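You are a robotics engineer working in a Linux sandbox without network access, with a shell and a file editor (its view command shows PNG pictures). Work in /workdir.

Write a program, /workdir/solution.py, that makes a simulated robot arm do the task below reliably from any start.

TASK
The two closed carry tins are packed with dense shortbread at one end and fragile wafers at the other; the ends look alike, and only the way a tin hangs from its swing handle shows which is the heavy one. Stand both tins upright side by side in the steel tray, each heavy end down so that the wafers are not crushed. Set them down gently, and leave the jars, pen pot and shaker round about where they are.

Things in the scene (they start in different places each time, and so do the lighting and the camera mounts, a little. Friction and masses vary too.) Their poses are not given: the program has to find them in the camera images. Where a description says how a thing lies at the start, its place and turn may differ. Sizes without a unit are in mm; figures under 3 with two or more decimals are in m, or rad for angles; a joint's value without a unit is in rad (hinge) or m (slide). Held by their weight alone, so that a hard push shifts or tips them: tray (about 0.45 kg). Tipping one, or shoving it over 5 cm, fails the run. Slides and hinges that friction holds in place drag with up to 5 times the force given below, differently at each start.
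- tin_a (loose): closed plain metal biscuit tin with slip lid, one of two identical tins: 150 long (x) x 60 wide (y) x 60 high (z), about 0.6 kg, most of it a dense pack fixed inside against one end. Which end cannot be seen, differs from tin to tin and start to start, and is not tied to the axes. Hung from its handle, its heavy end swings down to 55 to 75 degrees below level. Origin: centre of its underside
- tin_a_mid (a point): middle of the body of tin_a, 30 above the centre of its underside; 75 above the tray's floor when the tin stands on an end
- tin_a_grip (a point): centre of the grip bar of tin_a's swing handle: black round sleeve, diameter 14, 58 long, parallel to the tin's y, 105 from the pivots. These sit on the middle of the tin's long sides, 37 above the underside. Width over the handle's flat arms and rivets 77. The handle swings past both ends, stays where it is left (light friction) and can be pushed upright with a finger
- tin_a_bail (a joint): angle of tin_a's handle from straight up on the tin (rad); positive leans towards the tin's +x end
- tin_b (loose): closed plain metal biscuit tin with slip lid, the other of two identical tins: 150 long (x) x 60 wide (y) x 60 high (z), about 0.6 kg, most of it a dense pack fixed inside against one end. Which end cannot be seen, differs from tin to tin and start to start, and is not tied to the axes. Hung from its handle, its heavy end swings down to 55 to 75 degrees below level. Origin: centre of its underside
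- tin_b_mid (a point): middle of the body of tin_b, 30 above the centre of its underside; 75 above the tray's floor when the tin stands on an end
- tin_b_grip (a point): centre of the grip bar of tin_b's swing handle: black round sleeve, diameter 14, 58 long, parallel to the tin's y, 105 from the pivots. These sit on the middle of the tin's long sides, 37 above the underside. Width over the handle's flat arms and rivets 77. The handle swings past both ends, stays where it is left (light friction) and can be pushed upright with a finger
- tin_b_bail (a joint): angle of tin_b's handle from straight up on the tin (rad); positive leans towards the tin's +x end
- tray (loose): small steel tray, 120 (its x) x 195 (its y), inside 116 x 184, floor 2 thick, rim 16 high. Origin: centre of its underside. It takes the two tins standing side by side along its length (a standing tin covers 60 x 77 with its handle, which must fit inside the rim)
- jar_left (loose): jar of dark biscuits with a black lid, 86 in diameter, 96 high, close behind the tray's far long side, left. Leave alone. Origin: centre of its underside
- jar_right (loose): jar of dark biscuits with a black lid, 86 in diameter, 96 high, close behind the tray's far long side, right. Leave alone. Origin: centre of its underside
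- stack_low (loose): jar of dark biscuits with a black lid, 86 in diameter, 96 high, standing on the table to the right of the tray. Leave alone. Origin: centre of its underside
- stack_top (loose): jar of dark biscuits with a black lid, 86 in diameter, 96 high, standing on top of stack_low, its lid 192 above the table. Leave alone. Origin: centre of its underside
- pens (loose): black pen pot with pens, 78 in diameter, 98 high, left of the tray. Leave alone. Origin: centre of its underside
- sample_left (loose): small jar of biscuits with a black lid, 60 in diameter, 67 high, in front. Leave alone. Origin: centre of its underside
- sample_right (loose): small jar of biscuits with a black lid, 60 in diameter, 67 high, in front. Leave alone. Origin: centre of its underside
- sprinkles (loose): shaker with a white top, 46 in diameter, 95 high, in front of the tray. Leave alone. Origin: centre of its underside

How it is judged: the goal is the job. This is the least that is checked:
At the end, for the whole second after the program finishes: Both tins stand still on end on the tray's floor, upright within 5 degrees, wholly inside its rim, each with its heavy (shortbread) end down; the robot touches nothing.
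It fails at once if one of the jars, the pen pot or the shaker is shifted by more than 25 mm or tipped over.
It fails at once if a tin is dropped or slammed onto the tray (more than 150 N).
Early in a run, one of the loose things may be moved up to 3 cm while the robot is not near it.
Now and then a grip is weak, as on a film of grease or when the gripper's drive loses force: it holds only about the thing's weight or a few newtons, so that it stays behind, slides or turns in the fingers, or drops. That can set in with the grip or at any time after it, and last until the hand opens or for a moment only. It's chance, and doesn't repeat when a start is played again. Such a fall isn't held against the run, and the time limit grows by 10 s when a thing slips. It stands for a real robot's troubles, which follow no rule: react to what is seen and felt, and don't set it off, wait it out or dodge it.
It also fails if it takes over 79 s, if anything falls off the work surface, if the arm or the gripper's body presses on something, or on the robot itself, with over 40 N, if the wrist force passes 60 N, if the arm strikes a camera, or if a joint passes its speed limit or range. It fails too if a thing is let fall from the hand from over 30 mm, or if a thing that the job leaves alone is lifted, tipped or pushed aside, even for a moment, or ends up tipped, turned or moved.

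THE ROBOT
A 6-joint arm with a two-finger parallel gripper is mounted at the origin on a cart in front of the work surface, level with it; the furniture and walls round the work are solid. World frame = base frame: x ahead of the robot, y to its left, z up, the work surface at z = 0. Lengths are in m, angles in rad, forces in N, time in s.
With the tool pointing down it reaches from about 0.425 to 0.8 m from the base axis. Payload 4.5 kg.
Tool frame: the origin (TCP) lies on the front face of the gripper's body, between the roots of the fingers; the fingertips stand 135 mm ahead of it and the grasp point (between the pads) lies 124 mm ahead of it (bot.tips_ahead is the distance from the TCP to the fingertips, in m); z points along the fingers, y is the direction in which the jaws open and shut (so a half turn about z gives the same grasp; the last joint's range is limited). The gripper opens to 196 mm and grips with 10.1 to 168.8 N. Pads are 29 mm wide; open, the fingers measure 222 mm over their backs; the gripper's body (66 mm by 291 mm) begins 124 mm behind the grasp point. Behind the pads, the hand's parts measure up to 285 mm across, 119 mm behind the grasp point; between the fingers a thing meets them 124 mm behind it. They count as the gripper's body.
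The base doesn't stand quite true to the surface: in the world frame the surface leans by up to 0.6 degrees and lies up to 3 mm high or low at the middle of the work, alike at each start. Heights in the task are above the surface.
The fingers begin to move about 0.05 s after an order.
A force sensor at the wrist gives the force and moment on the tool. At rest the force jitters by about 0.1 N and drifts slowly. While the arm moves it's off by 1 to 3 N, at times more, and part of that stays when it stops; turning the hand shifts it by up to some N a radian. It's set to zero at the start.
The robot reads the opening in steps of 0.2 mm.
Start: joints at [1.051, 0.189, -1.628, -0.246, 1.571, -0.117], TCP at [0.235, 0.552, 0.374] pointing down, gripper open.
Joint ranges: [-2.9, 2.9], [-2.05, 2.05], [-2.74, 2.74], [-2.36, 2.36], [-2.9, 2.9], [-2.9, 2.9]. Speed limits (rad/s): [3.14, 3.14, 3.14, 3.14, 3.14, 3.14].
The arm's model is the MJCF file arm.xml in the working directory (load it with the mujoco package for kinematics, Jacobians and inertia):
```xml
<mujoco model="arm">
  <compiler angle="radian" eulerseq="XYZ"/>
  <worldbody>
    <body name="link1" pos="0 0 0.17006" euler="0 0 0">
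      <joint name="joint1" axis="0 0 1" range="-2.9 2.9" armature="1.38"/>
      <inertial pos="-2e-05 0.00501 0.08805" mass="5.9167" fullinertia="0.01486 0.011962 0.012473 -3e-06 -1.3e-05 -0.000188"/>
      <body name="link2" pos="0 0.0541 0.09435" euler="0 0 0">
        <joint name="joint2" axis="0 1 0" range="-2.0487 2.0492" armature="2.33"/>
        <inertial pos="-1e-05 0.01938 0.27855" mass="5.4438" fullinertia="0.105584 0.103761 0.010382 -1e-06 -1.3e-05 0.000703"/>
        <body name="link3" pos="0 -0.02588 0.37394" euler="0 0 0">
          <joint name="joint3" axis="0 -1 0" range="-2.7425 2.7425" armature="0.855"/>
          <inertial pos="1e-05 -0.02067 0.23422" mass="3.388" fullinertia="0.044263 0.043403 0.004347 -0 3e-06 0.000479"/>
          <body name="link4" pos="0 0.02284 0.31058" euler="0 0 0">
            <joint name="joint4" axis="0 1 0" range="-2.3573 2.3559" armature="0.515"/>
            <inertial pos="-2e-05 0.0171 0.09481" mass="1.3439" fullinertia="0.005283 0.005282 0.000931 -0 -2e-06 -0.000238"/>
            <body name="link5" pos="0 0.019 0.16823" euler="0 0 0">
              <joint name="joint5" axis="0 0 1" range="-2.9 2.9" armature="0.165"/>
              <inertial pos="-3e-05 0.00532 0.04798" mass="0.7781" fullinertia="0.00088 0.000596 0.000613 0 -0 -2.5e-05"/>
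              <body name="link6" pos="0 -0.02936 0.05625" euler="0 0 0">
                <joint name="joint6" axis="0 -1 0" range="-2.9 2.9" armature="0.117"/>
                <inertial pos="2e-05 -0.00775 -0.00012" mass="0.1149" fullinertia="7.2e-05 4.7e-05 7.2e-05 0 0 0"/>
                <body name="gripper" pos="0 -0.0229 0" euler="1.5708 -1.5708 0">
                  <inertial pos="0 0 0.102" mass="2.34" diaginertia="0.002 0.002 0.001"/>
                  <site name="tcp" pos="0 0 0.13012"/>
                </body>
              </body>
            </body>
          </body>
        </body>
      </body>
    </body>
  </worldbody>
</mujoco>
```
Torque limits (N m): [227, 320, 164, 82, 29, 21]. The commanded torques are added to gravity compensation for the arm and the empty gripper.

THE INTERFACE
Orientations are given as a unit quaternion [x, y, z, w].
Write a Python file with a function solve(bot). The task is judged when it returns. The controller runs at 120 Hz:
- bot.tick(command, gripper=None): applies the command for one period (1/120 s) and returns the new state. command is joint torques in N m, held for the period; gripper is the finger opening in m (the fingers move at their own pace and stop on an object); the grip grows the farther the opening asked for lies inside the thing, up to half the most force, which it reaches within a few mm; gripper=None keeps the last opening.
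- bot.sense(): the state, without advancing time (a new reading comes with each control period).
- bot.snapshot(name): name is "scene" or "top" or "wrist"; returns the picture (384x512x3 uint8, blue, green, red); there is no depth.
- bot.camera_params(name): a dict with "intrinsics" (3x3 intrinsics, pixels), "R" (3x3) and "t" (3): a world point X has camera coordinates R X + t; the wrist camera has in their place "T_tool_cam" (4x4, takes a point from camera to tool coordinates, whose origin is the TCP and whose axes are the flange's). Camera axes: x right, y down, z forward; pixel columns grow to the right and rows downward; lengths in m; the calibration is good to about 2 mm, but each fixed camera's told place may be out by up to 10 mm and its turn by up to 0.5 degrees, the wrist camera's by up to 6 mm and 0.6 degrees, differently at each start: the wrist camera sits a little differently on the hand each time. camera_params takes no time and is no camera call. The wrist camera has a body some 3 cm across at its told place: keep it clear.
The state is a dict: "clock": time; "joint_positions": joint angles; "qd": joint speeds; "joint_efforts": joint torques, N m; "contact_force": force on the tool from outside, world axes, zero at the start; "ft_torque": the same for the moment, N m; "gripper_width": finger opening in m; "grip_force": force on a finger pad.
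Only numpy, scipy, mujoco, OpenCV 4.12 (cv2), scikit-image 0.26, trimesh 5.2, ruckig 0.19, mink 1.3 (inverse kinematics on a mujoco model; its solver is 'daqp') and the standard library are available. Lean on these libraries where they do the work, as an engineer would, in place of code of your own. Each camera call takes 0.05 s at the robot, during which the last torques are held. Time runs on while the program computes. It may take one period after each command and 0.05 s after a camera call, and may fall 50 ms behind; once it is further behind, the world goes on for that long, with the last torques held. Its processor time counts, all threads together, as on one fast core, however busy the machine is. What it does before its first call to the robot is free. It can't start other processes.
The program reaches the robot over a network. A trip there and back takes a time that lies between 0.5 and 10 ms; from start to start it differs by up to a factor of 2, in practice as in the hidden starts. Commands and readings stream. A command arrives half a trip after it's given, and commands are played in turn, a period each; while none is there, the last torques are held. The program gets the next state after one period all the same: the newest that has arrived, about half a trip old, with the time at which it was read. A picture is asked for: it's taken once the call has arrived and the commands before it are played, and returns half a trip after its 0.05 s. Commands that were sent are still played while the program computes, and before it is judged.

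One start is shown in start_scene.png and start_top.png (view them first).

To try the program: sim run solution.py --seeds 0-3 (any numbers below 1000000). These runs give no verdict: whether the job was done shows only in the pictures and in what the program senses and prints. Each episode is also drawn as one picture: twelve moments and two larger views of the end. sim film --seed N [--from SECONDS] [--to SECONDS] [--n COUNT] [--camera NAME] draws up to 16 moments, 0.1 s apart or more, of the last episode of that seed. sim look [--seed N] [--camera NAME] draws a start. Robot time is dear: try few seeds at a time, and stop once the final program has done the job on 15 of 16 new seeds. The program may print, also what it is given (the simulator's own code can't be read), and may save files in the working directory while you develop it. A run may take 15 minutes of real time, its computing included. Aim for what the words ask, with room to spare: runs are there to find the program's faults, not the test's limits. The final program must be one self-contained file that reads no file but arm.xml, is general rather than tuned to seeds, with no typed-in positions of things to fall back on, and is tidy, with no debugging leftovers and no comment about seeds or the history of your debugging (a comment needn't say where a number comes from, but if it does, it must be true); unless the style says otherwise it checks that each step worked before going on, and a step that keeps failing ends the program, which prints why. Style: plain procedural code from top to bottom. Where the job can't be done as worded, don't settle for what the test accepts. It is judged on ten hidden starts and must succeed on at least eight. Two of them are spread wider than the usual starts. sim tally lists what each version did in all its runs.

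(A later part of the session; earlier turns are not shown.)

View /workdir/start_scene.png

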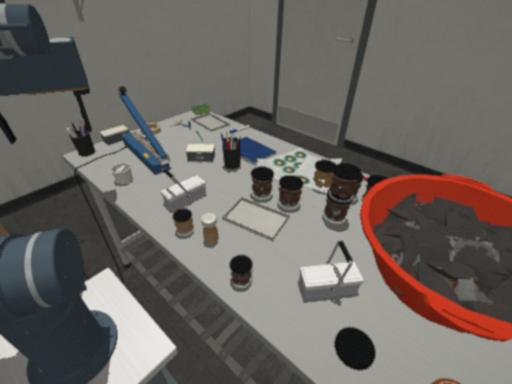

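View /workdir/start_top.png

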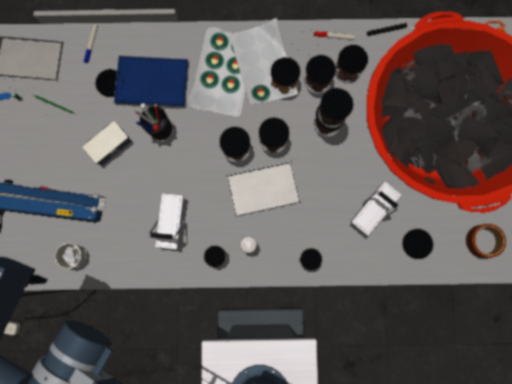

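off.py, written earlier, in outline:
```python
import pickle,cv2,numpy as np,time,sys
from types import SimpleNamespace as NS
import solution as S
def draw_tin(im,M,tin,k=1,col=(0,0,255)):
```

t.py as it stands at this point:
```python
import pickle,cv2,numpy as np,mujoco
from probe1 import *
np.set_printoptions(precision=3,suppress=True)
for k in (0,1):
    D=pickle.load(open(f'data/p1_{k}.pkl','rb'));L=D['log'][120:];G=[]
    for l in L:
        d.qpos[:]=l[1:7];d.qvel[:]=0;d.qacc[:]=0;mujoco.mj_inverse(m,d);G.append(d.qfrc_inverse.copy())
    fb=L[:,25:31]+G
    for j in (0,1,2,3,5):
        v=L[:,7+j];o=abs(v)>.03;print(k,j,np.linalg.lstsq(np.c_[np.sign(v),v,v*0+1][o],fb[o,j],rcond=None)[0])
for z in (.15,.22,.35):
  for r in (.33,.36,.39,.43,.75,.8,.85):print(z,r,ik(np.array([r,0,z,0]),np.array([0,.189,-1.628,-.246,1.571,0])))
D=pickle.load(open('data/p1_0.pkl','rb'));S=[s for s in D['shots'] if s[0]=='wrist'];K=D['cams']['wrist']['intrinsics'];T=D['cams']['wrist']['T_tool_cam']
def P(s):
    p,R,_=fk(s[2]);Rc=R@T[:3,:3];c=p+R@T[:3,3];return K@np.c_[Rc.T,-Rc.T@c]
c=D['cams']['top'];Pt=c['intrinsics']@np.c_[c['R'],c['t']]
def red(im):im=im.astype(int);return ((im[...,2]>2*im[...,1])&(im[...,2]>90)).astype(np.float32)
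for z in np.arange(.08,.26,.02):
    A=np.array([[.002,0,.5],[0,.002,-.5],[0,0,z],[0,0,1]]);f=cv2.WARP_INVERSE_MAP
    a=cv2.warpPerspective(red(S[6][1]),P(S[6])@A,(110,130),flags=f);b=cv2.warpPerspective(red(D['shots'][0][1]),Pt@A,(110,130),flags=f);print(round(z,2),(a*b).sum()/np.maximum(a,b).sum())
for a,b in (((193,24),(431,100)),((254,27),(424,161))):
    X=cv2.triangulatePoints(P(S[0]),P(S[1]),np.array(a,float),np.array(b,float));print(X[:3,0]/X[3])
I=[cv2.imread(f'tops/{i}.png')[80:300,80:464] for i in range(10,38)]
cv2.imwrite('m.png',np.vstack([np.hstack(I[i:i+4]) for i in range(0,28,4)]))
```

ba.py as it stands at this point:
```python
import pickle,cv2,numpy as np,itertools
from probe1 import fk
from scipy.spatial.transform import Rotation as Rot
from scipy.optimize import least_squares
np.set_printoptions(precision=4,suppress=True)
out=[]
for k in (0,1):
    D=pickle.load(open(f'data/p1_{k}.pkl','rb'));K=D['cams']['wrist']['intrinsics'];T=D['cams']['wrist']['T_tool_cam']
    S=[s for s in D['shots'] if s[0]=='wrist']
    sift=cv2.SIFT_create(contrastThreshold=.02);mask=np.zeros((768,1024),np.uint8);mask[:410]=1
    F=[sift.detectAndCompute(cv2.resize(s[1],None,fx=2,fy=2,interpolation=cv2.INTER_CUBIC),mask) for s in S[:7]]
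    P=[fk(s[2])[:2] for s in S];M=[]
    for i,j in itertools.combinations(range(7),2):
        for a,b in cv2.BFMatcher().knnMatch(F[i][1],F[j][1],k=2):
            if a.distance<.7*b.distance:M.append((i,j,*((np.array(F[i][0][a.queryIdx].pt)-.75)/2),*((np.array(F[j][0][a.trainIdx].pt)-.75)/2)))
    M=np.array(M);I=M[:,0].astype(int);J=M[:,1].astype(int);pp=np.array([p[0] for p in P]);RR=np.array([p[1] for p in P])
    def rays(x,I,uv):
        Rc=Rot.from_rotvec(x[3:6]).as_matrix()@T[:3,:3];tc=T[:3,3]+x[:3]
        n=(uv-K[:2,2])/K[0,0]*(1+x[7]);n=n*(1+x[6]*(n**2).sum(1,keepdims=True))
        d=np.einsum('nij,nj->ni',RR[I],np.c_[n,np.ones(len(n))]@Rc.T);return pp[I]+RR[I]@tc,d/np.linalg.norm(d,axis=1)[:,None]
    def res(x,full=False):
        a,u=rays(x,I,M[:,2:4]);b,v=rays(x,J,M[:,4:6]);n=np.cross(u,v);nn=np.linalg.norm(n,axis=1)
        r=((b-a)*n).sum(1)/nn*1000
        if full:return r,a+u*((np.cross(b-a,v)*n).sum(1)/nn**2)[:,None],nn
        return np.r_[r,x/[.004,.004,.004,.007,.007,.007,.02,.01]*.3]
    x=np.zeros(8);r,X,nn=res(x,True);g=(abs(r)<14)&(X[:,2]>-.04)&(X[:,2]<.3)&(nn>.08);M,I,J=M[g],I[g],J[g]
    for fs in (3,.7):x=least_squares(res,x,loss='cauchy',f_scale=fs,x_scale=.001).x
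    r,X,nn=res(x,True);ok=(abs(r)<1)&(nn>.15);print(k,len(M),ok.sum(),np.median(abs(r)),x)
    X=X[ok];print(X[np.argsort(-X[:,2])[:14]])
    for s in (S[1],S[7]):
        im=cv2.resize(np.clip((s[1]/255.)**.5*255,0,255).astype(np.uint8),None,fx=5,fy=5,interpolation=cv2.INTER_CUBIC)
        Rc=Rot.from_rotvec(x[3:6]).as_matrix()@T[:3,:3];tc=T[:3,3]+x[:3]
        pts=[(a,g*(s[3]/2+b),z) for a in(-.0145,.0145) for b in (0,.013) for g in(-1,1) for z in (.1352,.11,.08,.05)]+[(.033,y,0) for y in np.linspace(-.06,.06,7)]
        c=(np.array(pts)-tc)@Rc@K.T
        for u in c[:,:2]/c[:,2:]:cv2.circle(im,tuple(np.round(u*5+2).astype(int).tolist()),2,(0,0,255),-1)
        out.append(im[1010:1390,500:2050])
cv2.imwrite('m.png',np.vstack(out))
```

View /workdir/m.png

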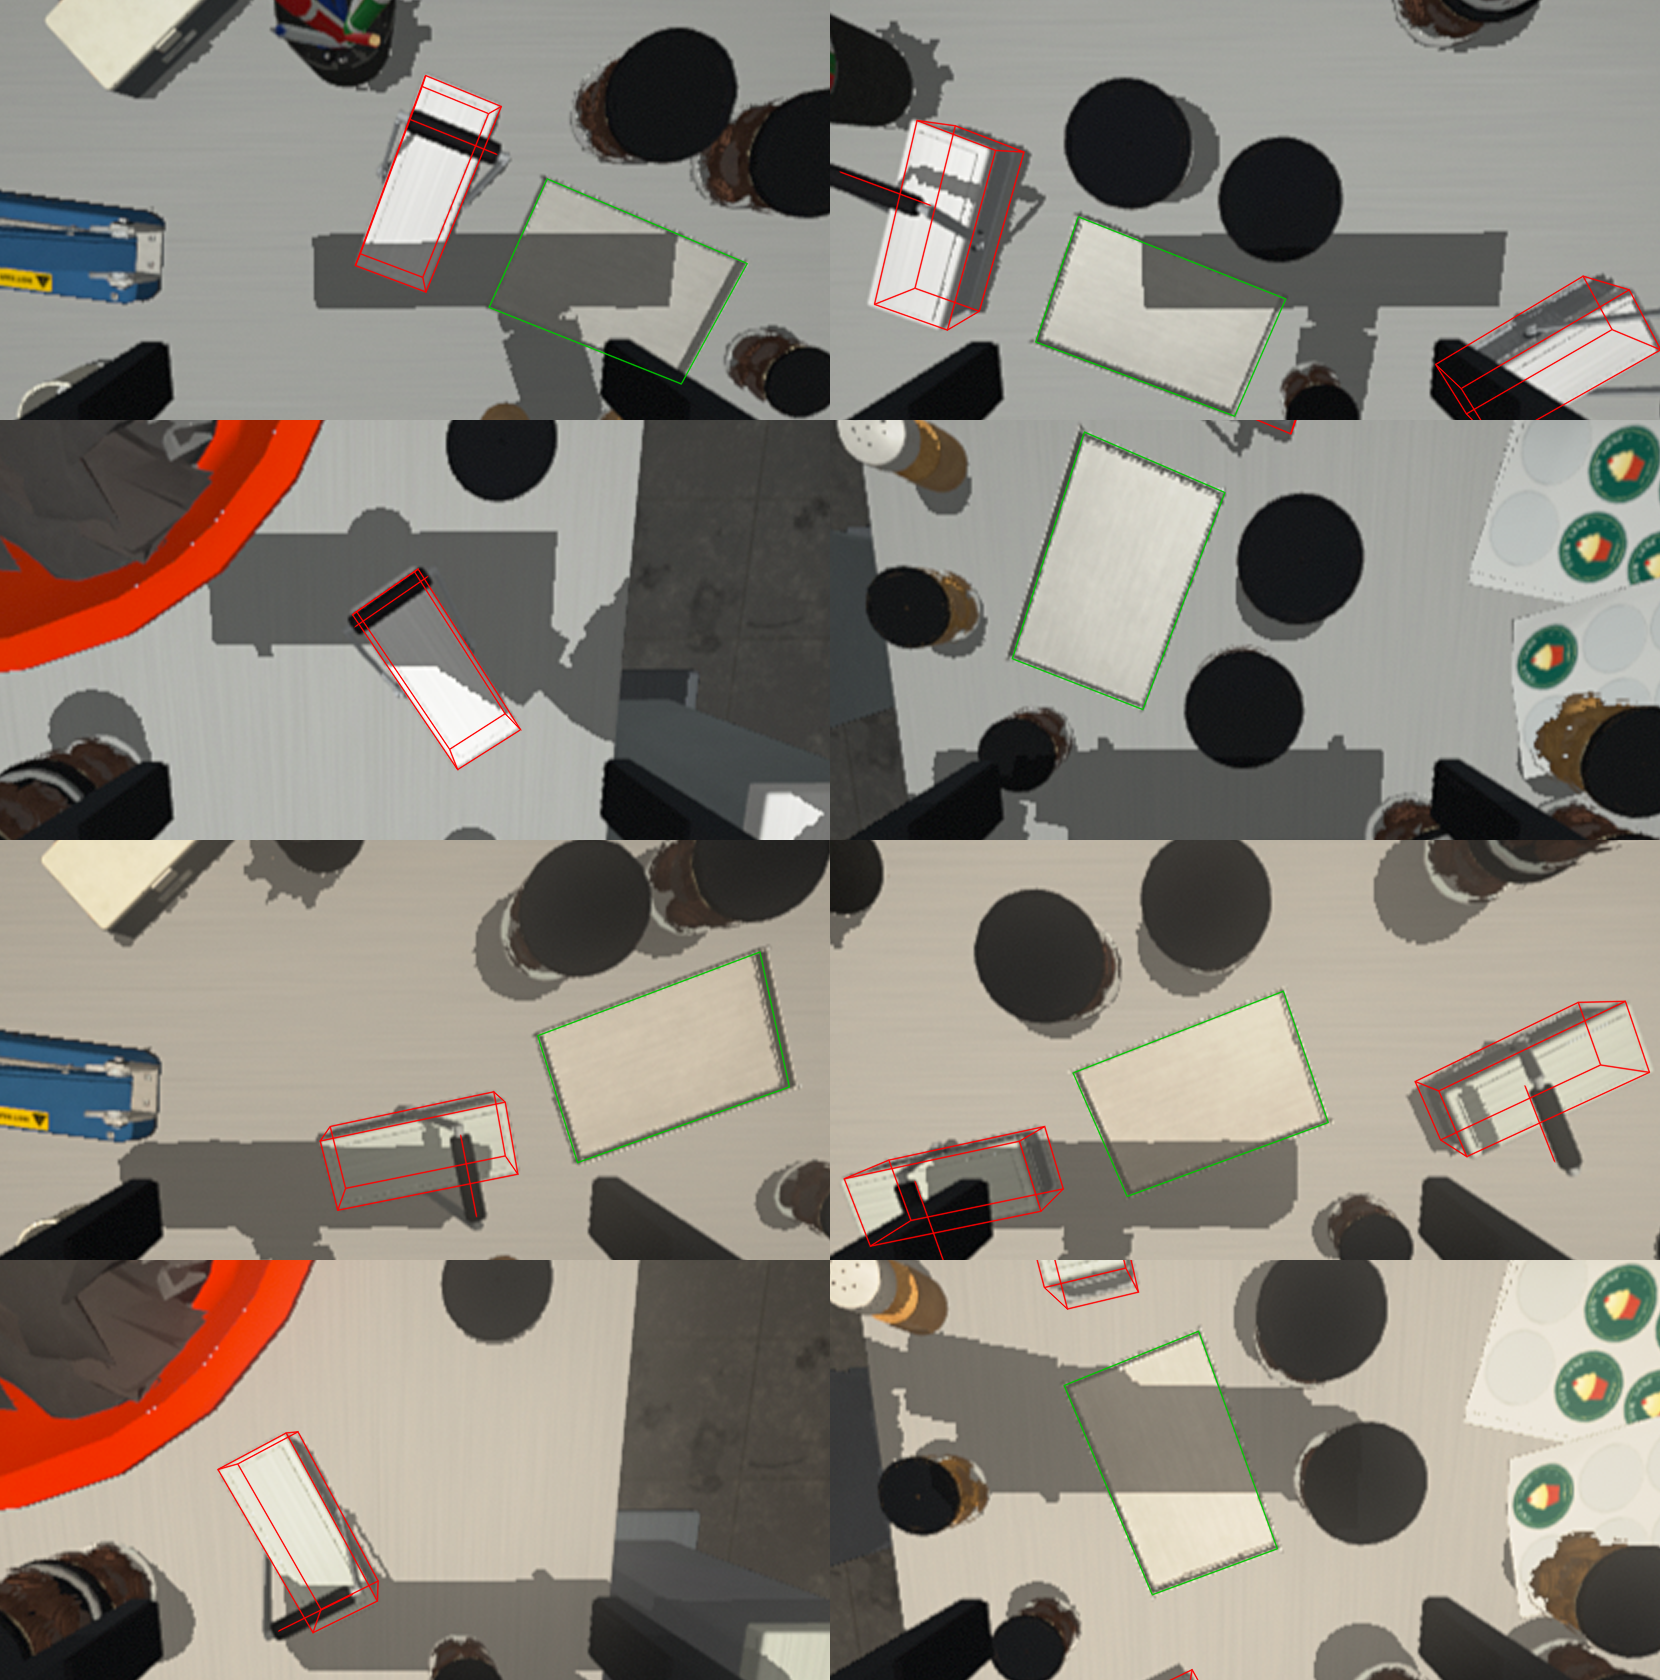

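```bash
cd /workdir; cat > ba2.py <<'E'
# dense check of the lens and hand-eye: patches on the flat table matched between views
from off import *
import itertools
from scipy.optimize import least_squares
Rot=S.Rotation
for k in (0,1):
    D=pickle.load(open(f'data/p1_{k}.pkl','rb'))
    W=[NS(image=s[1],params=D['cams'][s[0]],q=s[2],opening=s[3]) for s in D['shots']][2::2][:7]
    S.arm.camera=D['cams']['wrist']['T_tool_cam'].copy();T=S.arm.camera.copy();K=D['cams']['wrist']['intrinsics']
    S.calibrate_wrist_camera(W);V=[S.make_view(w) for w in W];M=[]
    print('fingers',(S.arm.camera-T)[:3,3],S.Rotation.from_matrix(S.arm.camera[:3,:3]@T[:3,:3].T).as_rotvec())
    for z in (0,.05,.096,.13):
      G=np.array([[.001,0,.3],[0,.001,-.6],[0,0,z],[0,0,1]]);f=cv2.WARP_INVERSE_MAP|cv2.INTER_CUBIC
      R=[cv2.cvtColor(cv2.warpPerspective(v.image,v.matrix@G,(750,1200),flags=f),cv2.COLOR_BGR2GRAY) for v in V]
      m=[cv2.erode((cv2.warpPerspective(v.layers[...,3].copy(),v.matrix@G,(750,1200),flags=f)>.9).astype(np.uint8),None,iterations=25) for v in V]
      for i,j in itertools.combinations(range(7),2):
        if (m[i]&m[j]).sum()<500:continue
        for p in cv2.goodFeaturesToTrack(R[i],80,.02,12,mask=m[i]&m[j],blockSize=15)[:,0].astype(int):
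            x,y=p
            if min(x,y)<25 or x>720 or y>1170:continue
            c=cv2.matchTemplate(R[j][y-22:y+23,x-22:x+23],R[i][y-14:y+15,x-14:x+15],cv2.TM_CCOEFF_NORMED);_,s,_,(a,b)=cv2.minMaxLoc(c)
            if s<.95 or min(a,b)<1 or max(a,b)>15:continue
            sub=lambda l,c,r:(l-r)/(2*(l-2*c+r))
            q=p+[a-8+sub(*c[b,a-1:a+2]),b-8+sub(*c[b-1:b+2,a])]
            u,v=V[i].matrix@G@np.r_[p,1],V[j].matrix@G@np.r_[q,1];M.append((i,j,*u[:2]/u[2],*v[:2]/v[2],z))
    M=np.array(M);I=M[:,0].astype(int);J=M[:,1].astype(int);P=[S.forward(w.q) for w in W];pp=np.array([p[0] for p in P]);RR=np.array([p[1] for p in P])
    def rays(x,I,uv):
        Rc=Rot.from_rotvec(x[3:6]).as_matrix()@T[:3,:3];tc=T[:3,3]+x[:3]
        n=(uv-K[:2,2])/K[0,0]*(1+x[7]);n=n*(1+x[6]*(n**2).sum(1,keepdims=True))
        d=np.einsum('nij,nj->ni',RR[I],np.c_[n,np.ones(len(n))]@Rc.T);return pp[I]+RR[I]@tc,d/np.linalg.norm(d,axis=1)[:,None]
    def res(x,full=False):
        a,u=rays(x,I,M[:,2:4]);b,v=rays(x,J,M[:,4:6]);n=np.cross(u,v);nn=np.linalg.norm(n,axis=1)
        r=((b-a)*n).sum(1)/nn*1000
        if full:return r,a+u*((np.cross(b-a,v)*n).sum(1)/nn**2)[:,None],nn
        return np.r_[r,x/pr*.2]
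    for pr in (np.array([.004,.004,.004,.007,.007,.007,1e-5,1e-5]),np.array([.004,.004,.004,.007,.007,.007,.05,.03])):
      x=np.zeros(8)
      for fs in (2,.3):x=least_squares(res,x,loss='cauchy',f_scale=fs,x_scale=.001).x
      r,X,nn=res(x,True);ok=(abs(r)<.7)&(nn>.15);print(k,len(M),ok.sum(),np.median(abs(r)),x)
      for z in (0,.096):o=ok&(M[:,6]==z);print(z,o.sum(),np.percentile(X[o,2],[10,25,50,75,90]))
E
python ba2.py
```

```text
fingers [ 0.0026 -0.0007  0.0026] [-0.0043  0.0054  0.0054]
0 366 127 0.37857092362741684 [ 0.0022 -0.0021  0.0003 -0.0078  0.0028  0.0016  0.     -0.    ]
0 42 [0.0033 0.0047 0.0092 0.0133 0.0184]
0.096 44 [0.0934 0.0965 0.0982 0.1021 0.1066]
0 366 138 0.3883163831065841 [ 0.0032 -0.002   0.0003 -0.0077  0.0019  0.0017  0.0004 -0.0067]
0 47 [0.0006 0.0022 0.0077 0.0129 0.0179]
0.096 47 [0.0911 0.094  0.0957 0.099  0.1032]
fingers [0.0019 0.0039 0.0011] [-0.0036  0.0047  0.002 ]
Traceback (most recent call last):
  File "/workdir/ba2.py", line 18, in <module>
    for p in cv2.goodFeaturesToTrack(R[i],80,.02,12,mask=m[i]&m[j],blockSize=15)[:,0].astype(int):
             ~~~~~~~~~~~~~~~~~~~~~~~~~~~~~~~~~~~~~~~~~~~~~~~~~~~~~~~~~~~~~~~~~~~^^^^^
TypeError: 'NoneType' object is not subscriptable
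```

```bash
cd /workdir; cat > t.py <<'E'
from off import *
rows=[]
for k in (0,1):
    D=pickle.load(open(f'data/p1_{k}.pkl','rb'))
    P=[NS(image=s[1],params=D['cams'][s[0]],q=s[2],opening=s[3]) for s in D['shots']];W=P[2::2][:7]
    S.arm.camera=D['cams']['wrist']['T_tool_cam'].copy();tray,tins=S.survey(S.make_view(P[0]),S.make_view(P[1]))
    S.calibrate_wrist_camera(W);V=[S.make_view(w) for w in W];tins.sort(key=lambda t:-t[1])
    for tin,ids in zip(tins,((0,1,3),(5,6,3))):
        vs=[V[i] for i in ids];t=S.locate_tin(vs[:2],tin,np.zeros(6),.13)[0]
        def rs(views,p):
            pl=np.stack([S.heading(p[:,3])*p[:,4:5],S.across(p[:,3])*p[:,5:6]],1);l=p[:,None,:3]+S.rectangle((1,1))@pl
            return np.mean([S.edge_score(v,np.stack([l,np.roll(l,1,1)],2)) for v in views],0)
        def bs(views,p):
            s=0
            for v in views:
                f=np.cross(v.eye-p[:,:3],S.across(p[:,3]));f/=np.linalg.norm(f,axis=1)[:,None]
                l=p[:,None,:3]+S.rectangle((1,1))@np.stack([S.across(p[:,3])*p[:,4:5],f*p[:,5:6]],1);s+=S.edge_score(v,np.stack([l,np.roll(l,1,1)],2))
            return s/3
        r=S.fit(rs,vs,np.r_[t[:2],.06,t[3],.15,.06],[.006,.006,.015,.05,.01,.006],80);b=S.fit(bs,vs,np.r_[S.tin_frame(t)[2]+[0,0,.008],t[3],.058,.014],[.008,.008,.015,.05,.006,.004],80)
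        print(k,r,b,np.linalg.norm(b[0][:3]-r[0][:3]+[0,0,.023]))
        a,c=S.heading(t[3]),S.across(t[3]);o=np.r_[r[0][:2],.06]-.1*a-.06*c
        G=np.r_[np.c_[a*.0004,c*.0004,o],[[0,0,1]]];row=[]
        for v in vs:
            im=cv2.warpPerspective(v.image,v.matrix@G,(500,300),flags=cv2.WARP_INVERSE_MAP|cv2.INTER_CUBIC);cv2.rectangle(im,(62,75),(437,225),(0,0,255));row.append(im)
        rows.append(np.hstack(row))
cv2.imwrite('m.png',np.vstack(rows))
E
python t.py
```

View /workdir/m.png

```text
0 (array([0.5795, 0.2216, 0.0574, 2.7716, 0.1484, 0.0584]), np.float64(0.5710996232965572)) (array([0.6099, 0.2093, 0.1355, 2.7697, 0.0575, 0.0123]), np.float64(0.6041876135675465)) 0.10635247837700257
0 (array([ 0.4619, -0.2798,  0.0556,  2.154 ,  0.1452,  0.0595]), np.float64(0.48120653657512097)) (array([ 0.4985, -0.3347,  0.1202,  2.1644,  0.0579,  0.0123]), np.float64(0.5788826526419141)) 0.10969809901119966
1 (array([0.4773, 0.2208, 0.0542, 1.789 , 0.1487, 0.0593]), np.float64(0.46819290752382825)) (array([0.4827, 0.1927, 0.1378, 1.7885, 0.0581, 0.0126]), np.float64(0.4875893099184505)) 0.11029646459122133
1 (array([ 0.5663, -0.2622,  0.0571,  2.0465,  0.1425,  0.0583]), np.float64(0.5406223314377715)) (array([ 0.5456, -0.2227,  0.1362,  2.0532,  0.0586,  0.013 ]), np.float64(0.5893064478930526)) 0.11145203373973128
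```

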